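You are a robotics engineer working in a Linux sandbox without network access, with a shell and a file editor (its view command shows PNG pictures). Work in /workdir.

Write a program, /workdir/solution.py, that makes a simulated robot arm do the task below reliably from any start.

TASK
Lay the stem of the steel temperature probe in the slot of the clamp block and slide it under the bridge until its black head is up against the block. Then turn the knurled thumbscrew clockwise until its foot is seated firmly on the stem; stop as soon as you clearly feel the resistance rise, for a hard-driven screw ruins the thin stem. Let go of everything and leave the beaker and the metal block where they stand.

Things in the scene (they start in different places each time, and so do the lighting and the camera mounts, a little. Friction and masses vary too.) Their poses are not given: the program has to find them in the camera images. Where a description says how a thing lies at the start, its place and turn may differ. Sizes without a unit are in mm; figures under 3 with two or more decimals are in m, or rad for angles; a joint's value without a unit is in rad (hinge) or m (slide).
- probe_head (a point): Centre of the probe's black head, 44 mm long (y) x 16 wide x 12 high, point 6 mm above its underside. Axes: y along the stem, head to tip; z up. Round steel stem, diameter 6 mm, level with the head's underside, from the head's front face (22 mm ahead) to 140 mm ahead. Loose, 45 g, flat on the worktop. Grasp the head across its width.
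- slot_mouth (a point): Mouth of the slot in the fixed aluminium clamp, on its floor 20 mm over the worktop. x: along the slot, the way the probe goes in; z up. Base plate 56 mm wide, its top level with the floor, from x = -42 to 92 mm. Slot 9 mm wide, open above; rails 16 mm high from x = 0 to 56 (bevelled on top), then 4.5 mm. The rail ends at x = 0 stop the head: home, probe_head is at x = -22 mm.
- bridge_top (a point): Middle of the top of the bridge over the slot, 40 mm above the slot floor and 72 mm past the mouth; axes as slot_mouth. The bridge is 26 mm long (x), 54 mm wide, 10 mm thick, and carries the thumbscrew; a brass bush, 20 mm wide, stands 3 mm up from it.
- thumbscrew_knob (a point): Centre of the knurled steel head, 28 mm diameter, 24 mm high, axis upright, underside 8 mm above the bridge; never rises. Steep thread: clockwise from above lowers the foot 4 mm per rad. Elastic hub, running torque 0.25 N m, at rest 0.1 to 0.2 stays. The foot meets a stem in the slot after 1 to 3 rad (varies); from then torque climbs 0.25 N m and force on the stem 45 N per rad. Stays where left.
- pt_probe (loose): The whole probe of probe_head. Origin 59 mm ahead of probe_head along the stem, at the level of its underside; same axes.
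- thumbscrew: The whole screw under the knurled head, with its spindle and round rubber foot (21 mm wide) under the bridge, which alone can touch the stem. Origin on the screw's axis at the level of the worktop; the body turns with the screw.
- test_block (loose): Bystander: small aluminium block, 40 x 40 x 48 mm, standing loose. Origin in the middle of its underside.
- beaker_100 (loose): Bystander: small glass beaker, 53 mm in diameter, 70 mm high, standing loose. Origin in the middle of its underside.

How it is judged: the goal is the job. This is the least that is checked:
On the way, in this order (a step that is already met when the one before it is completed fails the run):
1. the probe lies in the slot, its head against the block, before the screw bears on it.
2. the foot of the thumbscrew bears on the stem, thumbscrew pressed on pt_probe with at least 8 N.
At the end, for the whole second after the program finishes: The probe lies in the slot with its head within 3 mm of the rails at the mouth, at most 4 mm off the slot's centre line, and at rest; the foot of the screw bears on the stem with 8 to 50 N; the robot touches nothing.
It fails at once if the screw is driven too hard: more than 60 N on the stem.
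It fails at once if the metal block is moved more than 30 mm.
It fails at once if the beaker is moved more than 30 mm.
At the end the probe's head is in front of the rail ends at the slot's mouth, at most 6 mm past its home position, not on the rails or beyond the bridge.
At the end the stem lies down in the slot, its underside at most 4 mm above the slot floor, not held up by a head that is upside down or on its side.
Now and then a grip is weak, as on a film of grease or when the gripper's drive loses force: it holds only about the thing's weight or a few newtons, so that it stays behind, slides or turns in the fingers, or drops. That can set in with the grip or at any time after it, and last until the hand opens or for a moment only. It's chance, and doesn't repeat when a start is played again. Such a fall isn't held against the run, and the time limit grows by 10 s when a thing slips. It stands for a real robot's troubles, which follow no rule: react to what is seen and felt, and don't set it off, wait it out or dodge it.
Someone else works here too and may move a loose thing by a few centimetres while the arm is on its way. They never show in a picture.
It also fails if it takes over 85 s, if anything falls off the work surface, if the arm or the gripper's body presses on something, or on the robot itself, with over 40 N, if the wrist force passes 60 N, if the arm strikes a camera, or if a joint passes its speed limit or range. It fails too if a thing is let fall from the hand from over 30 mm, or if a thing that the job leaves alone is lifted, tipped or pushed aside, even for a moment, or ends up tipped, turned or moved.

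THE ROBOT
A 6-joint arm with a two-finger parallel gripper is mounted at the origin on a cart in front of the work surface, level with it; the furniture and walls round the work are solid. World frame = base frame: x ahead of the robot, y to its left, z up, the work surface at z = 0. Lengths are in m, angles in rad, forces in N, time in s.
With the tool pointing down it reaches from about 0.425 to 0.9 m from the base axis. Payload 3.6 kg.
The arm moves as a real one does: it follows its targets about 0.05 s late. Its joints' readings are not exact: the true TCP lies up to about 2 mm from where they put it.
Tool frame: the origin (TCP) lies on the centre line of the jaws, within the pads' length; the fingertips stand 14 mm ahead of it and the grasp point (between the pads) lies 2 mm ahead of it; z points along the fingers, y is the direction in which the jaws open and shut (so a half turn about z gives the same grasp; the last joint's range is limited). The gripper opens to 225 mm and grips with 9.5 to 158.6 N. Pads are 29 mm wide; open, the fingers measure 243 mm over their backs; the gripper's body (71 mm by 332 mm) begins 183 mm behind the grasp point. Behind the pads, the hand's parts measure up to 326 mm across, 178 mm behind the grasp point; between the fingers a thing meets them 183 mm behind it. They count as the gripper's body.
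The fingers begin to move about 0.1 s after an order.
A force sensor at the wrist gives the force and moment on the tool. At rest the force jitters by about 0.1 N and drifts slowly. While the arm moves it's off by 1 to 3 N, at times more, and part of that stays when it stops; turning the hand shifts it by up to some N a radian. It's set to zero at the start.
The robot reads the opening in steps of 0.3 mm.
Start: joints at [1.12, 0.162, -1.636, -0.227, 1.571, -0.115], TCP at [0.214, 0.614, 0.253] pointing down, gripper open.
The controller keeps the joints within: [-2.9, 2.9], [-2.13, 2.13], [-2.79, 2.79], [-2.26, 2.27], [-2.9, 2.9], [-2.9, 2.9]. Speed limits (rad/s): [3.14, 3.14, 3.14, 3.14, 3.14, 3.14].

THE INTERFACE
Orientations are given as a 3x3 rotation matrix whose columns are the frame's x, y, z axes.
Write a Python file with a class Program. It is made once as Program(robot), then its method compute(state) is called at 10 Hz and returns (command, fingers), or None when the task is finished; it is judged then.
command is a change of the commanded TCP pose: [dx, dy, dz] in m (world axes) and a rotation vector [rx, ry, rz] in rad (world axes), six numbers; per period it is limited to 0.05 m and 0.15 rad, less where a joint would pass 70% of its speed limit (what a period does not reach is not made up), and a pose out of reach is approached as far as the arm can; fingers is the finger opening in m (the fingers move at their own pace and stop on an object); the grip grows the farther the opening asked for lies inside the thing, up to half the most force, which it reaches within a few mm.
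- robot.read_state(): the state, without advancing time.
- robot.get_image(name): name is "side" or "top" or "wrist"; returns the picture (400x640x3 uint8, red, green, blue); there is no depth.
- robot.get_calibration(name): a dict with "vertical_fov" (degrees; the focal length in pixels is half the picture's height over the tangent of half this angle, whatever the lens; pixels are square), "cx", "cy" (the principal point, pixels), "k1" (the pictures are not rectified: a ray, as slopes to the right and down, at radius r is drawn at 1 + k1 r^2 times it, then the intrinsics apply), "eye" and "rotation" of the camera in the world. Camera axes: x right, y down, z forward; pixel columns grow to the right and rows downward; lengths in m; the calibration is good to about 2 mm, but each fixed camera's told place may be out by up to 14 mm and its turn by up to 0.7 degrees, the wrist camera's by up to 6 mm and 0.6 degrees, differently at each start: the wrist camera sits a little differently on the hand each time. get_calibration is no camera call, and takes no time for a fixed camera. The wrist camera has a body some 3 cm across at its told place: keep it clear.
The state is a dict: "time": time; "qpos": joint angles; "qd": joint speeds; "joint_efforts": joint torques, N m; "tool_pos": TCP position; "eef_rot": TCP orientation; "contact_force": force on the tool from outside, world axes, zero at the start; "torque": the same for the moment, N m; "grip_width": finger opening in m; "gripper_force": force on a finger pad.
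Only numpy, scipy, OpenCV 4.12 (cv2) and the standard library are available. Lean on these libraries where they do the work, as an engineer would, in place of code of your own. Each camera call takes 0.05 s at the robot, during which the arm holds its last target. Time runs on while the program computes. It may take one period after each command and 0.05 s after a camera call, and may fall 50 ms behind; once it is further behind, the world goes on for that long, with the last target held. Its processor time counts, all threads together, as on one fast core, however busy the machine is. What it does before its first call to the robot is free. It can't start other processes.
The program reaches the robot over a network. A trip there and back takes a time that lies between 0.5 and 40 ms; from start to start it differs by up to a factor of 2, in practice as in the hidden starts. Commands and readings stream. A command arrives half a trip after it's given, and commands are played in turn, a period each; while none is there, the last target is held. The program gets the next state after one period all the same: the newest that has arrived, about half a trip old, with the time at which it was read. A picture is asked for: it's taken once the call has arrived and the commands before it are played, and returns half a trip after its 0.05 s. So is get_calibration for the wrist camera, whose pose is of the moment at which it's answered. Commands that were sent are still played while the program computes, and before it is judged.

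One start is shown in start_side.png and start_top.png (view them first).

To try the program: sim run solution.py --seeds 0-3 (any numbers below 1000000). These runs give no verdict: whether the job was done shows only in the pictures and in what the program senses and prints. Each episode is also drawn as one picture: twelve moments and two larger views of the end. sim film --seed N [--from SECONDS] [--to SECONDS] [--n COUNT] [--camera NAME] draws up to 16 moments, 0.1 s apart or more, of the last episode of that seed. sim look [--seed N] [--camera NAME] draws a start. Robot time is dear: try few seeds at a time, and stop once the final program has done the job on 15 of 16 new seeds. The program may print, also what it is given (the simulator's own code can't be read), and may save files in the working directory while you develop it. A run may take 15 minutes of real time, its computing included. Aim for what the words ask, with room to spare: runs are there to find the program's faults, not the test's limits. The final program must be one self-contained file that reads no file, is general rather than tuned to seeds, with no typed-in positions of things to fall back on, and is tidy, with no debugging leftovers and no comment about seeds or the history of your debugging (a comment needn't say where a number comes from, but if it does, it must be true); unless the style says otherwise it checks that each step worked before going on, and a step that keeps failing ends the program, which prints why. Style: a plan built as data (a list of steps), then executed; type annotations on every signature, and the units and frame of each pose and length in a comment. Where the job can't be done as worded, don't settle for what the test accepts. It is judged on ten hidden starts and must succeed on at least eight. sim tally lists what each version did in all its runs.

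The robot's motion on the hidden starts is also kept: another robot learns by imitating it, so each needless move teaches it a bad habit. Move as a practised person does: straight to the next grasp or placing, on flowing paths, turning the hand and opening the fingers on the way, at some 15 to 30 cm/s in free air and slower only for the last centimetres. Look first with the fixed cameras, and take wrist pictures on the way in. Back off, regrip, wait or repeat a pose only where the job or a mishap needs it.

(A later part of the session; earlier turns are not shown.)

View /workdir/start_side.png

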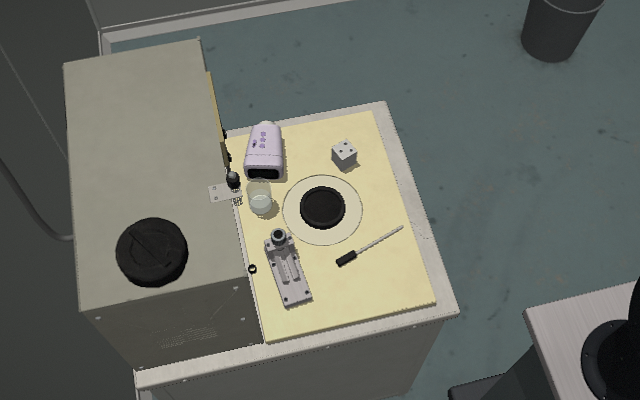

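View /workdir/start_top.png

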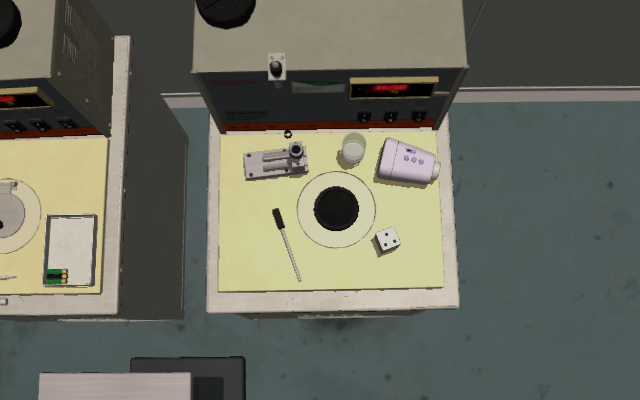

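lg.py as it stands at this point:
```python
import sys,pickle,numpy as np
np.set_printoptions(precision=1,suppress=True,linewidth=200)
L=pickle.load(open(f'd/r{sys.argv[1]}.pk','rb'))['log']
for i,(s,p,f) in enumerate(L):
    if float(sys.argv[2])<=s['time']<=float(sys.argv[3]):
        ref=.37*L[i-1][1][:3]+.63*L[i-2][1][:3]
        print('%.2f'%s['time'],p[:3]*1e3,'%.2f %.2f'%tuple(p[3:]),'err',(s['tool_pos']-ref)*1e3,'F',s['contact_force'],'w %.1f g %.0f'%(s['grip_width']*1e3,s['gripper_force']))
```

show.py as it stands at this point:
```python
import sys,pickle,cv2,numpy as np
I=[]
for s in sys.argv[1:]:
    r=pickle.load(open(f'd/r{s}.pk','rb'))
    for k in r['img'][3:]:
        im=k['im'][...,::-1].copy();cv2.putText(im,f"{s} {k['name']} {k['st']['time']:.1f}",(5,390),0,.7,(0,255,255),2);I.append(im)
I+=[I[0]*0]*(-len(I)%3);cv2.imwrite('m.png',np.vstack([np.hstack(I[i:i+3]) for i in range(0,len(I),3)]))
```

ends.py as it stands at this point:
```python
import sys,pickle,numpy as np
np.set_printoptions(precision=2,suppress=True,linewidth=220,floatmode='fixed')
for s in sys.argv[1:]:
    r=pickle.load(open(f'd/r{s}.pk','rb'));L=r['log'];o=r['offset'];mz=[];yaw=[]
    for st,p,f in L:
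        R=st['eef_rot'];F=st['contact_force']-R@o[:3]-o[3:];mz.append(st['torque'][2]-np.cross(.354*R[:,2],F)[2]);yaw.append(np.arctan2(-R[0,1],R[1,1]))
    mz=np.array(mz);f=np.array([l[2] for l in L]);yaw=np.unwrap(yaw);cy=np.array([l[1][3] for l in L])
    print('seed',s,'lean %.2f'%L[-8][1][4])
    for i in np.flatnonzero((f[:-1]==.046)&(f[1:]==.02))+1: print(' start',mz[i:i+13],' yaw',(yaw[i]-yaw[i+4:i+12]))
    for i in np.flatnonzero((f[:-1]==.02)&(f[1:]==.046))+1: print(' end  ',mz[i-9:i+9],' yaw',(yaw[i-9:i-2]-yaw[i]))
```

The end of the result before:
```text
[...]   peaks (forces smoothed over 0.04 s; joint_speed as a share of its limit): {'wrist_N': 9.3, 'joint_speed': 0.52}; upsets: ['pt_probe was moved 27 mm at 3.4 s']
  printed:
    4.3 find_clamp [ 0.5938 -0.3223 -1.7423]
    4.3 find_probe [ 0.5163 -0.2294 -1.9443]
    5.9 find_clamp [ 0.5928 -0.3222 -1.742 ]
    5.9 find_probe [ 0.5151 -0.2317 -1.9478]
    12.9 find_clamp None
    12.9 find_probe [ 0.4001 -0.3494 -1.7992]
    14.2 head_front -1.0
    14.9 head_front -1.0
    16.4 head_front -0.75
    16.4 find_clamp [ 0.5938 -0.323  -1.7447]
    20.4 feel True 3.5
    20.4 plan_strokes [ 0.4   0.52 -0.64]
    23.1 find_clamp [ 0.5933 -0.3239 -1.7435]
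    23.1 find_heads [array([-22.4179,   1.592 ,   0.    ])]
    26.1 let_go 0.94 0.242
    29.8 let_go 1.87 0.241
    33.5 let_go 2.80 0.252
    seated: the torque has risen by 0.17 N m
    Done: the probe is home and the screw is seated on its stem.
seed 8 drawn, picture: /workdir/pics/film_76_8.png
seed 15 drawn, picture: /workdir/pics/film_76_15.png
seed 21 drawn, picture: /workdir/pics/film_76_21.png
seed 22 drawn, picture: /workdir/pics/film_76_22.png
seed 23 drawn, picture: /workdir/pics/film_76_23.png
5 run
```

```bash
cd /workdir; python3 lg.py 22 9.6 16.2; python3 show.py 22
```

View /workdir/m.png

View /workdir/t.png

```text
9.68 [ 403.1 -256.6   50.1] -1.80 0.77 err [2.3 0.2 2.6] F [1.3 0.6 1.3] w 40.1 g 0
9.78 [ 402.9 -256.3   42.3] -1.80 0.78 err [3.1 0.3 2.6] F [ 3.5 -0.3  2. ] w 40.1 g 0
9.97 [ 402.8 -256.2   37.2] -1.80 0.79 err [1.1 0.2 1.7] F [ 1.1 -0.9  2.5] w 40.1 g 0
10.07 [ 402.4 -256.9   35.5] -1.80 0.77 err [0.5 0.4 1. ] F [ 0.8  0.4 -0.6] w 40.1 g 0
10.17 [ 402.3 -257.1   31.9] -1.80 0.77 err [0.1 0.  1.1] F [ 0.6  1.6 -0.6] w 40.1 g 0
10.27 [ 402.3 -257.1   28.2] -1.80 0.77 err [0.5 0.2 0.8] F [ 1.  -0.1  1.3] w 40.1 g 0
10.37 [ 402.3 -257.1   24.4] -1.80 0.77 err [0.5 0.5 0.6] F [-0.  -0.2  0.1] w 40.1 g 0
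10.47 [ 402.3 -257.1   22.1] -1.80 0.77 err [0.3 0.5 0.4] F [ 1.   0.5 -0.1] w 40.1 g 0
10.57 [ 402.3 -257.1   22.1] -1.80 0.77 err [0.1 0.4 0.3] F [0.  0.2 0. ] w 40.1 g 0
10.67 [ 402.3 -257.1   22.1] -1.80 0.77 err [-0.   0.3  0.2] F [ 0.2  0.3 -0.3] w 40.1 g 0
10.77 [ 402.3 -257.1   22.1] -1.80 0.77 err [-0.1  0.3  0.2] F [-0.   0.6  0.5] w 33.7 g 0
10.87 [ 402.3 -257.1   22.1] -1.80 0.77 err [-0.1  0.3  0.2] F [-0.1  0.6  0.6] w 21.1 g 0
10.97 [ 402.3 -257.1   25.2] -1.80 0.77 err [-0.1  0.3  0.2] F [0.4 0.  0.2] w 13.8 g 79
11.15 [ 402.4 -257.1   30. ] -1.80 0.77 err [0.1 0.3 0.2] F [ 0.6  0.2 -0.6] w 14.4 g 19
11.25 [ 402.6 -257.1   39.4] -1.80 0.77 err [0.8 0.1 0.9] F [1.  0.  0.2] w 14.7 g 11
11.35 [ 403.3 -256.9   52.4] -1.80 0.77 err [0.8 0.1 0.9] F [-0.3  0.2 -0.5] w 14.7 g 10
11.45 [ 404.5 -256.7   64.3] -1.80 0.77 err [ 1.  -0.1  1.3] F [ 0.5 -0.6 -2.4] w 13.8 g 79
11.55 [ 403.5 -256.9   51.7] -1.80 0.77 err [ 1.2 -0.1  1.7] F [ 0.7  0.  -1.4] w 13.5 g 79
11.73 [ 402.5 -257.1   39.8] -1.80 0.77 err [ 2.9 -0.4  2.9] F [3.6 0.1 3.4] w 13.5 g 79
11.83 [ 402.4 -257.1   32.2] -1.80 0.77 err [1.4 0.2 1.3] F [ 0.8 -0.1 -0.8] w 13.5 g 79
11.93 [ 402.3 -257.1   28.3] -1.80 0.77 err [1.4 0.1 1.4] F [0.2 0.6 0.3] w 13.5 g 79
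12.03 [ 402.3 -257.1   24.7] -1.80 0.77 err [ 1.6 -0.1  1.7] F [0.6 0.8 1.2] w 13.5 g 79
12.13 [ 402.3 -257.1   22.6] -1.80 0.77 err [ 1.6 -0.1  1.7] F [0.6 0.7 2.1] w 13.5 g 79
12.23 [ 402.3 -257.1   22.6] -1.80 0.77 err [1.1 0.  1.3] F [0.3 0.5 1.5] w 13.5 g 79
12.33 [ 402.3 -257.1   22.6] -1.80 0.77 err [0.6 0.  1. ] F [0.8 0.2 2.9] w 13.5 g 79
12.43 [ 402.3 -257.1   25.1] -1.80 0.77 err [0.3 0.  0.8] F [ 0.5 -0.5 -0. ] w 19.9 g 0
12.53 [ 402.3 -257.1   32.4] -1.80 0.77 err [0.3 0.  0.5] F [ 1.  -0.9  0.3] w 32.5 g 0
12.63 [ 402.3 -257.1   41.9] -1.80 0.77 err [0.1 0.1 0.7] F [ 0.2  0.2 -0.9] w 39.0 g 0
12.73 [ 402.3 -257.1   51.3] -1.80 0.77 err [ 1.  -0.1  1.1] F [ 0.9 -0.   0.4] w 39.8 g 0
12.83 [ 402.3 -257.1   58.3] -1.80 0.77 err [ 1.  -0.1  1.2] F [ 0.3 -0.3 -0. ] w 39.8 g 0
12.93 [ 402.3 -257.1   56.7] -1.80 0.77 err [ 1.1 -0.1  1.4] F [ 0.7 -0.1  0.3] w 40.1 g 0
13.03 [ 402.3 -257.1   50.1] -1.80 0.77 err [ 0.8 -0.1  1. ] F [1.4 1.1 5. ] w 40.1 g 0
13.13 [ 402.3 -257.1   42.8] -1.80 0.77 err [-0.9  0.2 -0.1] F [-0.6 -0.  -0.3] w 40.1 g 0
13.32 [ 402.4 -257.2   37.4] -1.80 0.77 err [-0.5  0.2  0.2] F [0.6 0.5 2.2] w 40.1 g 0
13.43 [ 403.  -257.5   34.6] -1.81 0.77 err [-0.8  0.2  0.1] F [-0.1  0.   0.2] w 40.1 g 0
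13.53 [ 403.  -257.5   31.1] -1.81 0.77 err [-1.7  0.5 -0.5] F [-4.4  0.8 -3.8] w 40.1 g 0
13.62 [ 403.  -257.5   27.6] -1.81 0.77 err [-0.6  0.5 -0.3] F [ 1.3  0.1 -2.1] w 40.1 g 0
13.72 [ 403.1 -257.5   24.2] -1.81 0.77 err [0.2 0.5 0.5] F [0.5 0.8 0.8] w 40.1 g 0
13.82 [ 403.1 -257.5   22.1] -1.81 0.77 err [0.3 0.3 0.5] F [0.1 1.  0.1] w 40.1 g 0
13.93 [ 403.1 -257.5   22.1] -1.81 0.77 err [0.2 0.2 0.4] F [0.5 0.3 0. ] w 40.1 g 0
14.03 [ 403.1 -257.5   22.1] -1.81 0.77 err [0.  0.2 0.4] F [ 0.2  0.2 -0.3] w 40.1 g 0
14.12 [ 403.1 -257.5   22.1] -1.81 0.77 err [0.1 0.2 0.4] F [-0.2  0.7  0.4] w 33.7 g 0
14.22 [ 403.1 -257.5   22.1] -1.81 0.77 err [0.1 0.2 0.4] F [-0.2  0.5  0.6] w 21.1 g 0
14.32 [ 403.1 -257.5   25.2] -1.81 0.77 err [0.1 0.2 0.4] F [0.1 0.3 0.3] w 13.8 g 79
14.51 [ 403.1 -257.5   30. ] -1.81 0.77 err [0.1 0.4 0.2] F [ 0.5  0.3 -0.9] w 14.7 g 13
14.61 [ 403.4 -257.5   39.4] -1.81 0.77 err [0.8 0.3 0.7] F [ 1.5  0.  -0.2] w 14.9 g 1
14.71 [ 403.5 -257.5   45. ] -1.81 0.77 err [0.6 0.6 0.4] F [ 0.   0.4 -1.6] w 10.8 g 0
14.81 [ 403.6 -257.5   47.8] -1.81 0.77 err [0.9 0.6 0.6] F [0.2 0.4 1.1] w 8.2 g 0
14.91 [ 403.6 -257.5   47.8] -1.81 0.77 err [0.6 0.7 0.5] F [-0.2  0.1  0.4] w 7.9 g 0
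15.01 [ 403.8 -256.6   49.6] -1.81 0.77 err [0.3 0.7 0.3] F [0.3 0.3 0.4] w 7.9 g 0
15.11 [ 404.4 -254.2   54.9] -1.81 0.77 err [-0.   0.6  0. ] F [-0.2 -0.8 -0.6] w 7.9 g 0
15.21 [ 405.5 -250.1   63.8] -1.81 0.77 err [0.4 1.3 0. ] F [ 1.2 -0.5 -1.2] w 14.4 g 0
15.31 [ 406.9 -244.3   76.5] -1.81 0.77 err [0.5 1.  0.3] F [ 1.   0.  -1.4] w 27.0 g 0
15.41 [ 408.3 -238.4   89.4] -1.81 0.77 err [0.5 0.8 0.6] F [ 0.2 -1.2  0.2] w 37.8 g 0
15.51 [ 409.3 -234.    98.9] -1.81 0.77 err [0.7 0.5 1.1] F [0.2 0.5 0.3] w 39.8 g 0
15.61 [ 409.9 -231.4  104.7] -1.81 0.77 err [0.8 0.5 1.4] F [ 0.6 -0.   1.5] w 39.8 g 0
15.71 [ 410.1 -230.5  106.6] -1.81 0.77 err [0.8 0.5 1.5] F [ 0.6 -0.3  0.3] w 40.1 g 0
15.81 [ 410.1 -230.5  106.6] -1.81 0.77 err [0.6 0.3 1.3] F [0.7 0.3 0.6] w 40.1 g 0
15.91 [ 410.1 -230.5  106.6] -1.81 0.77 err [0.2 0.1 0.8] F [0.5 0.1 0.4] w 40.1 g 0
16.01 [ 409.9 -231.2  109.1] -1.81 0.77 err [0.2 0.2 0.8] F [ 0.1  0.1 -0. ] w 40.1 g 0
16.19 [ 409.4 -233.3  116.5] -1.81 0.77 err [-0.1  0.5  0.3] F [ 0.1  2.2 -1.5] w 40.1 g 0
```

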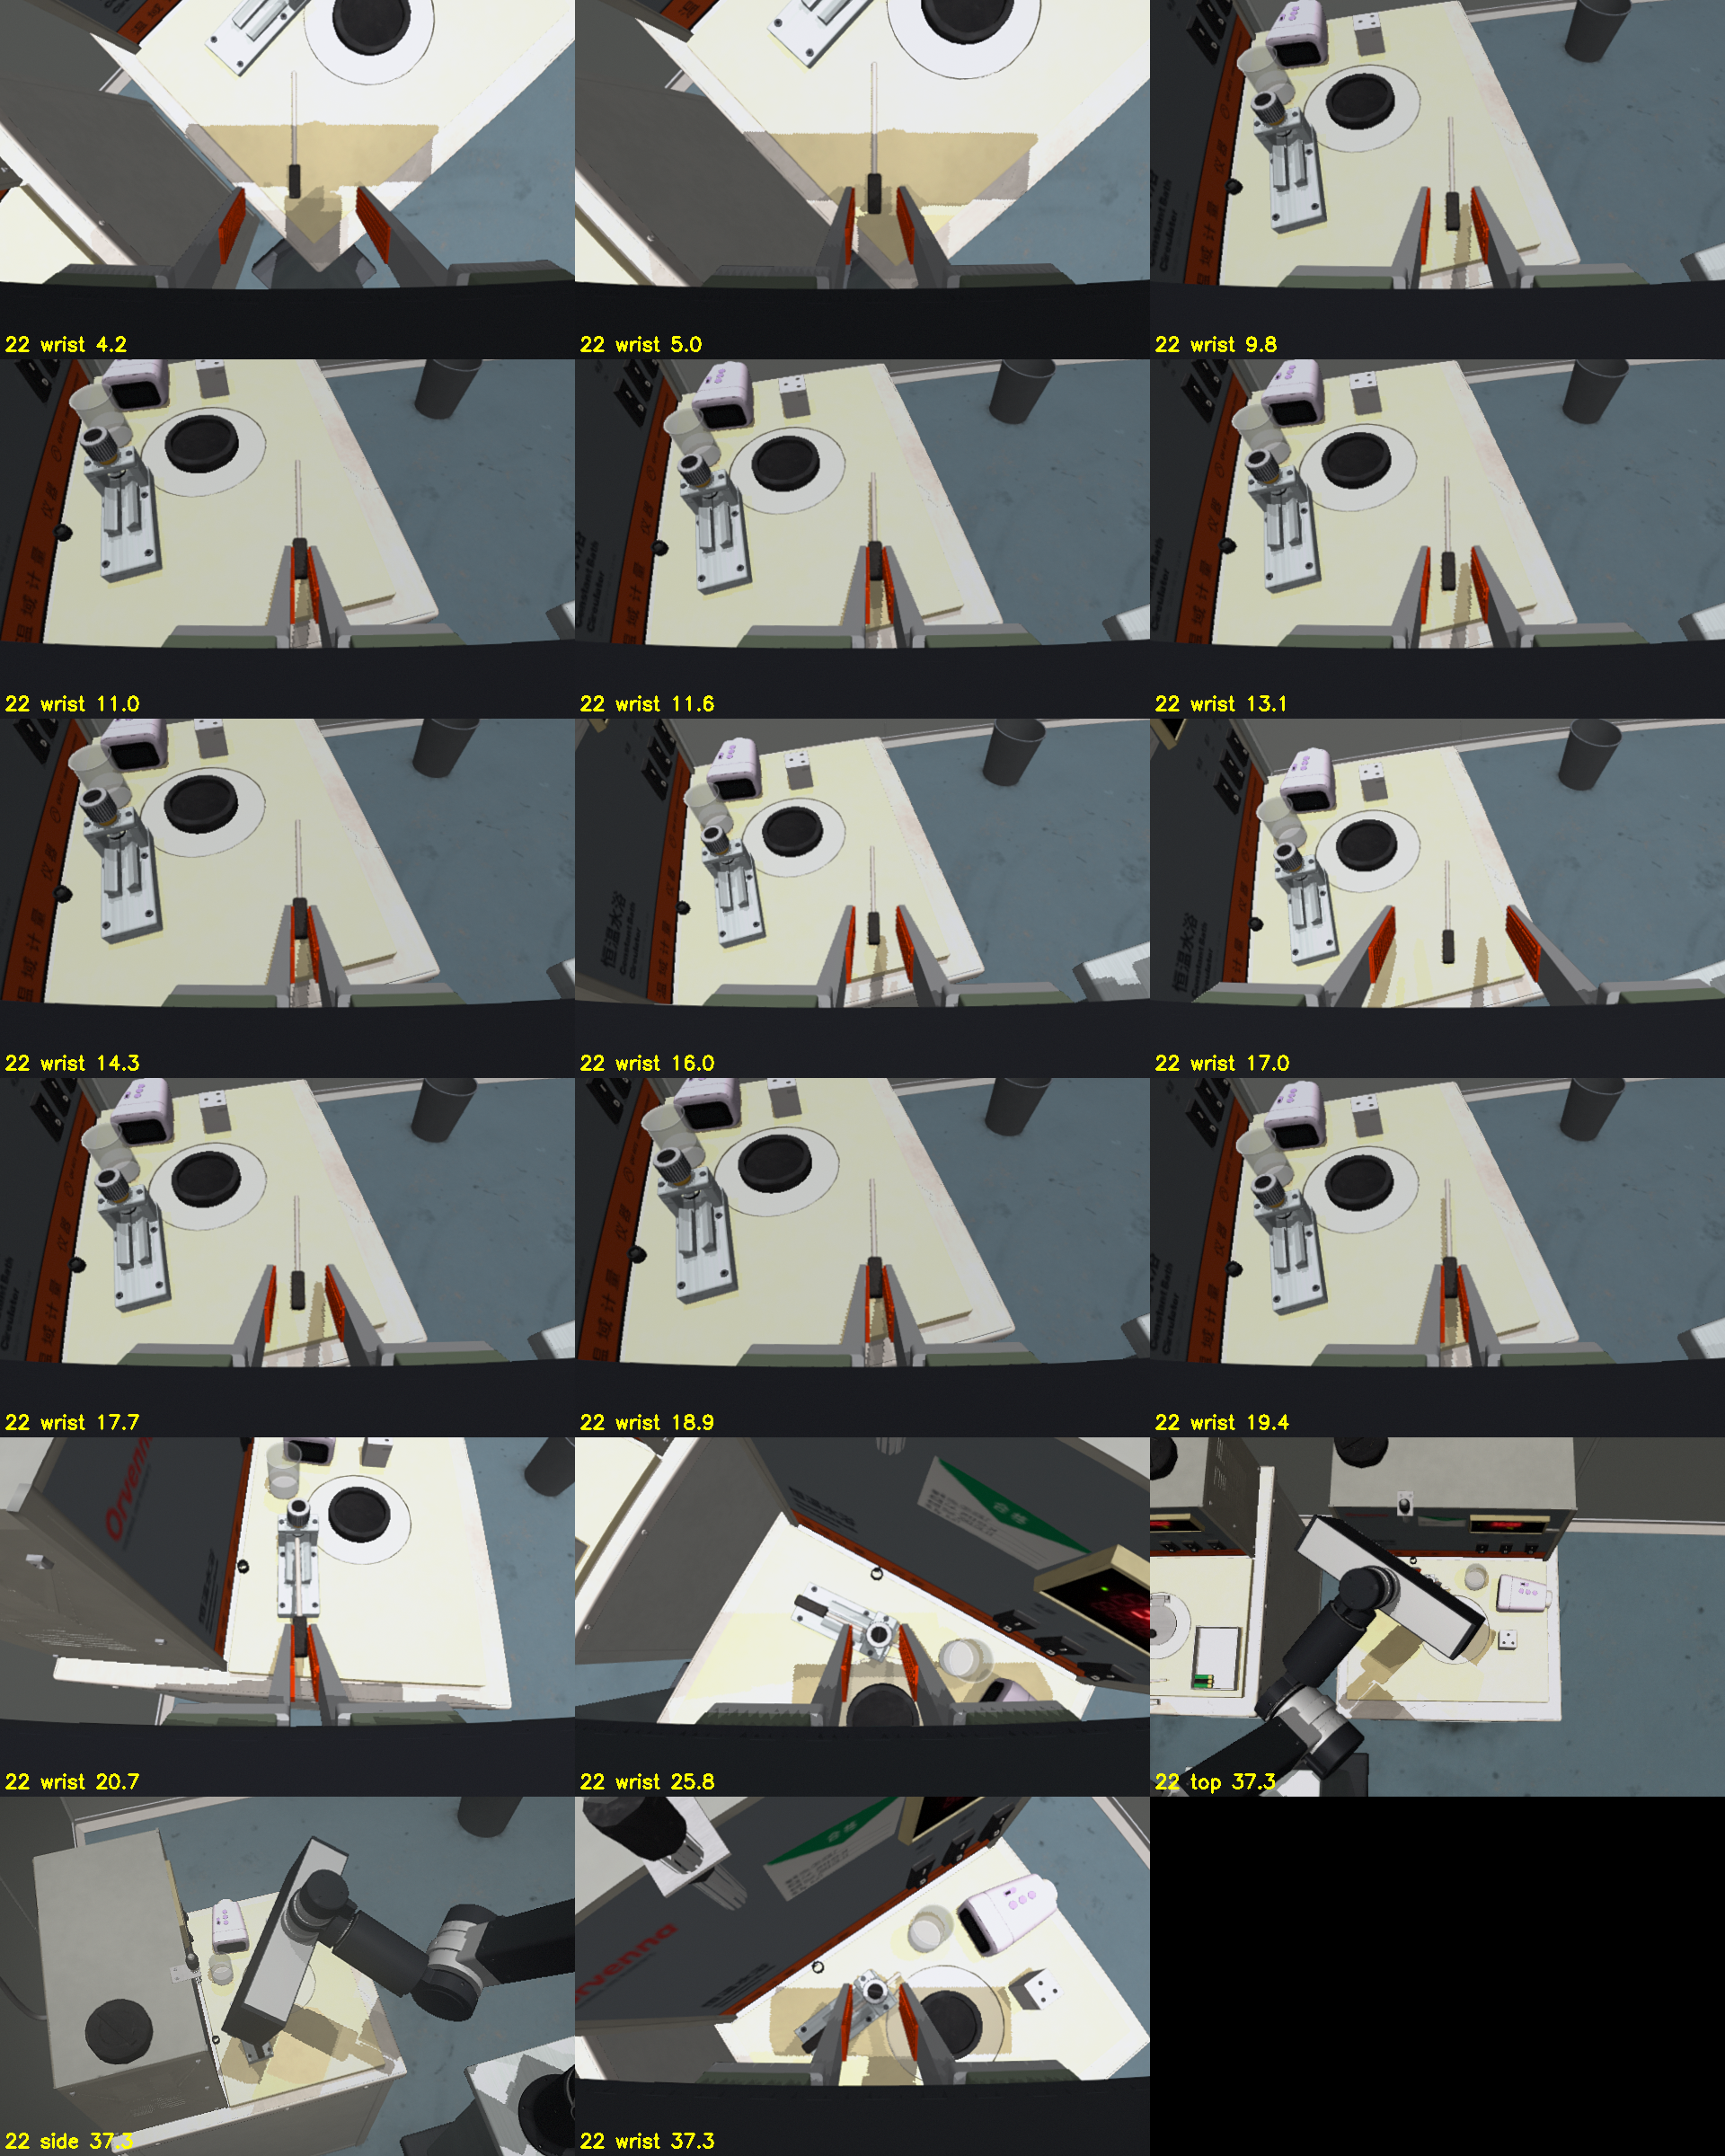

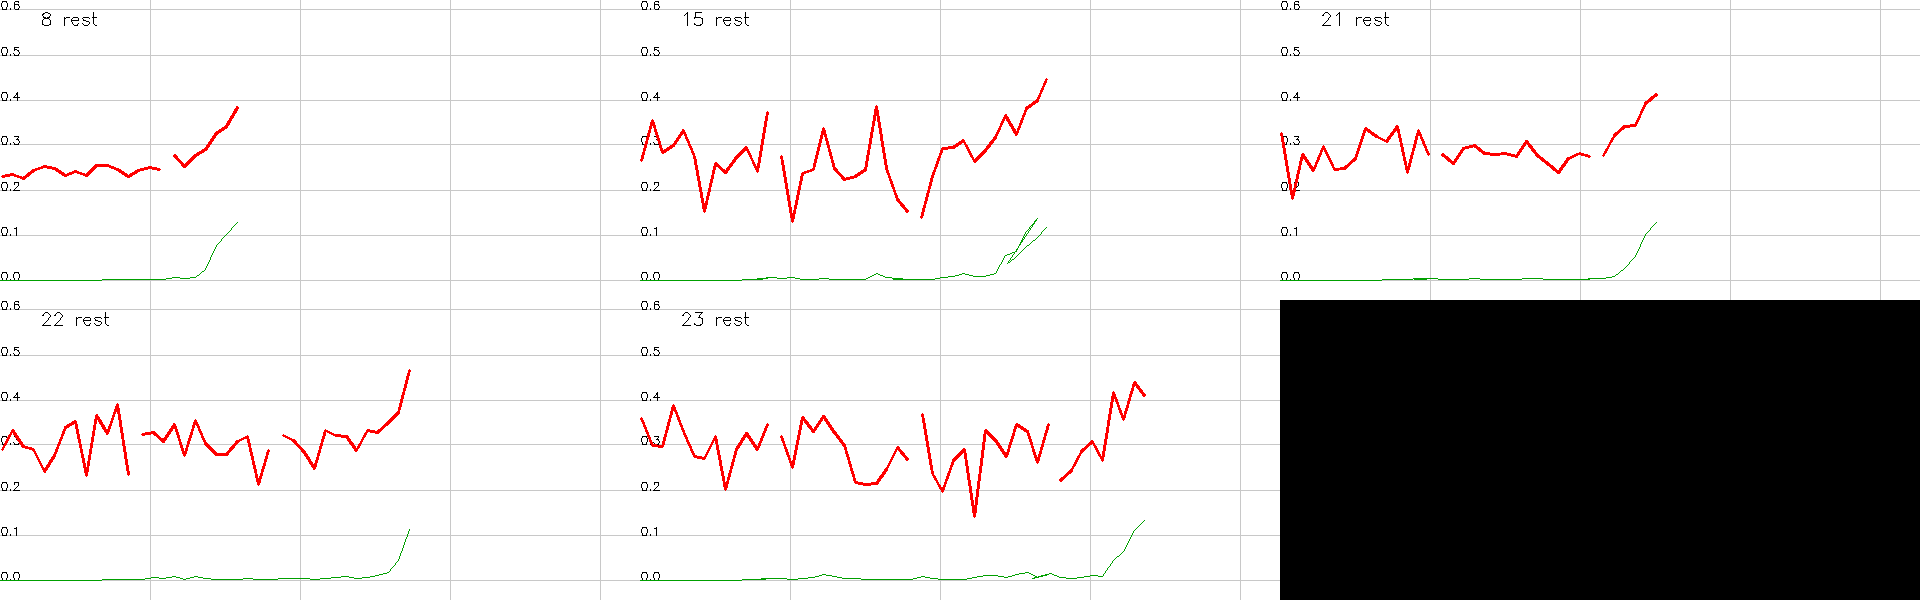

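```bash
cd /workdir; cat > ends.py <<'E'
import sys,pickle,numpy as np
np.set_printoptions(precision=0,suppress=True,linewidth=250,floatmode='fixed')
for s in sys.argv[1:]:
    r=pickle.load(open(f'd/r{s}.pk','rb'));L=r['log'];o=r['offset'];mz=[];Fs=[];M=[]
    for st,p,f in L:
        R=st['eef_rot'];F=st['contact_force']-R@o[:3]-o[3:];mz.append(st['torque'][2]-np.cross(.354*R[:,2],F)[2]);Fs.append(R.T@F);M.append(R.T@st['torque'])
    mz=np.array(mz);f=np.array([l[2] for l in L]);Fs=np.array(Fs);M=np.array(M)
    print('seed',s,'lean %.2f'%L[-8][1][4],o*10)
    A=np.flatnonzero((f[:-1]==.046)&(f[1:]==.02))+1;B=np.flatnonzero((f[:-1]==.02)&(f[1:]==.046))+1
    for i,j in zip(A,B):
        print(' T ',(mz[i-1:j+5]*100).round().astype(int));
        if len(sys.argv)==2: print(' Fy',(Fs[i-1:j+5,1]*10).round().astype(int));print(' Mz',(M[i-1:j+5,2]*100).round().astype(int));print(' Mx',(M[i-1:j+5,0]*10).round().astype(int))
E
python3 ends.py 22; python3 ends.py 23 15 10 21
```

```text
seed 22 lean 0.35 [ 2. -3. -4.  1.  1. -2.]
 T  [ 6  0  5  3 12  1 13 20 22 27 31 28 27 22 26 32 34 22 35 31 38 22 23 22  4 -9  0]
 Fy [  3  -1   4   4  68  51  11  27 -11 -15  -6  21  12  20  20  15  12   0  12   9  15   2   8  13  -1  -8  -1]
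 Mz [ -1   0  -1   1   0  -1   2  -8 -15 -20 -18 -20 -19 -19 -17 -18 -16 -15 -15 -17 -16 -16 -14 -13  -2   3   1]
 Mx [  0   0   0   0 -21 -18   1  -6   6   8   6  -5  -2  -6  -4  -1   1   2   2   2   1   1   0  -2   1   1   1]
 T  [ 8  9  3  3  2  4 26 16 21 31 32 30 34 27 34 29 27 27 30 31 20 28 25 22 11 -4  5]
 Fy [  8   7   2   3 -14 -14 -21 -34 -52 -31 -10  16   3  12  17   4  -2  -3   1   0  -7   0   4  -5  11  -3   3]
 Mz [  0  -1  -1   0   1  -1  -1 -10 -18 -26 -24 -28 -27 -27 -27 -25 -24 -23 -23 -24 -22 -22 -19 -20   1   3   0]
 Mx [ 0  0  0  0  6  6 15 14 19 13  6 -5  1 -4 -3  0  2  3  2  2  2  2  1  3 -1  1  0]
 T  [ 8  6  2  1 -1  2 26 13 17 32 31 28 25 33 32 32 29 33 33 35 37 46 47 45 49 47 58  7  3  3]
 Fy [  6   4   2   2 -19 -18 -24 -31 -47 -25 -12  18   2  22  19   9  -1  -1  -2  -1   0   6  11   2   5   4  18   4   2   2]
 Mz [ -2  -1   0   1   1   0  -1 -11 -18 -26 -27 -28 -27 -28 -27 -28 -29 -31 -32 -36 -37 -42 -41 -43 -42 -41 -43  -2  -1   0]
 Mx [ 0  0  0  0  7  7 16 12 17 11  6 -6 -1 -6 -5 -2  1  2  1  1  0  0 -1  1  1  1 -1  0  0  0]
seed 23 lean 0.40 [ 6.  7. -4. -9. -2. -1.]
 T  [-2 -1  4  3  1  2 18 17 14 34 28 28 37 32 26 26 31 19 28 32 28 34 14 21 12 -9  2]
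 T  [ 2  8  1 -3  6  3 20 25 16 31 24 35 32 36 32 29 21 21 21 24 29 26 18 19  7 -2  7]
 T  [  3   3   1  -1  -2   2  25  18  25  36  23  19  26  29  14  33  31  27  34  33  26  34  24  16   7 -18  -3]
 T  [ 2  5  6  1 10  2 20  7 21 22 24 28 30 26 41 36 44 41 29 44 44 42  5  5  1]
seed 15 lean 0.40 [ 10.   0. -13.  -1.  -3. -11.]
 T  [ -2   0   2   2 -16  -3   9  21  18  26  35  27  29  32  27  14  25  23  27  29  23  36  12  15   5 -11   2]
 T  [  6   3   3   1  -5   3  16  13  19  27  13  23  24  33  24  22  23  24  38  24  18  15   7  18   5 -13  -2]
 T  [ 4  7  1 -1  1 -3 25 11 14 14 23 29 29 31 26 28 31 36 32 38 40 20 39 32 32  3  0  0]
 T  [12  4  1 -6  7 -4 17 15 22 22 44 26 38 39 39  4 -1 -2]
seed 10 lean 0.35 [ 0. -4. -0.  4. -0.  1.]
 T  [-2  4  5 -2 17 -2 15 21 29 38 33 26 27 22 34 32 21 23 25 25 26 34 23 23  1 -6  0]
 T  [-1  4  4  1  0  0 20  7 34 32 35 23 31 35 25 24 23 25 34 25 29 29 29 24  9 -8  0]
 T  [ 0  2  3 -1  1  2 15 15 24 36 29 35 28 23 26 27 29 29 21 24 33 34 22 29  8 -5  3]
 T  [ 1  5 -2 -1  2  2 27 23 16 34 41 41 36 47 44 43 41 11  0  2]
seed 21 lean 0.25 [ 3.  1. -1. -1. -1.  2.]
 T  [-6  1  2  0 -3  1 10 14 18 31 16 26 22 28 23 23 25 32 30 29 32 22 32 26 22 24  6 -8 -1]
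 T  [ 5  1  4  0  2 -1 10  6 18 27 25 28 29 27 27 27 27 30 27 25 23 26 27 27 22 26  7 -6  2]
 T  [ 1  4  1 -1  4  2 10 14 25 27 32 33 34 39 41 33 40 41 40  3  3  5]
```

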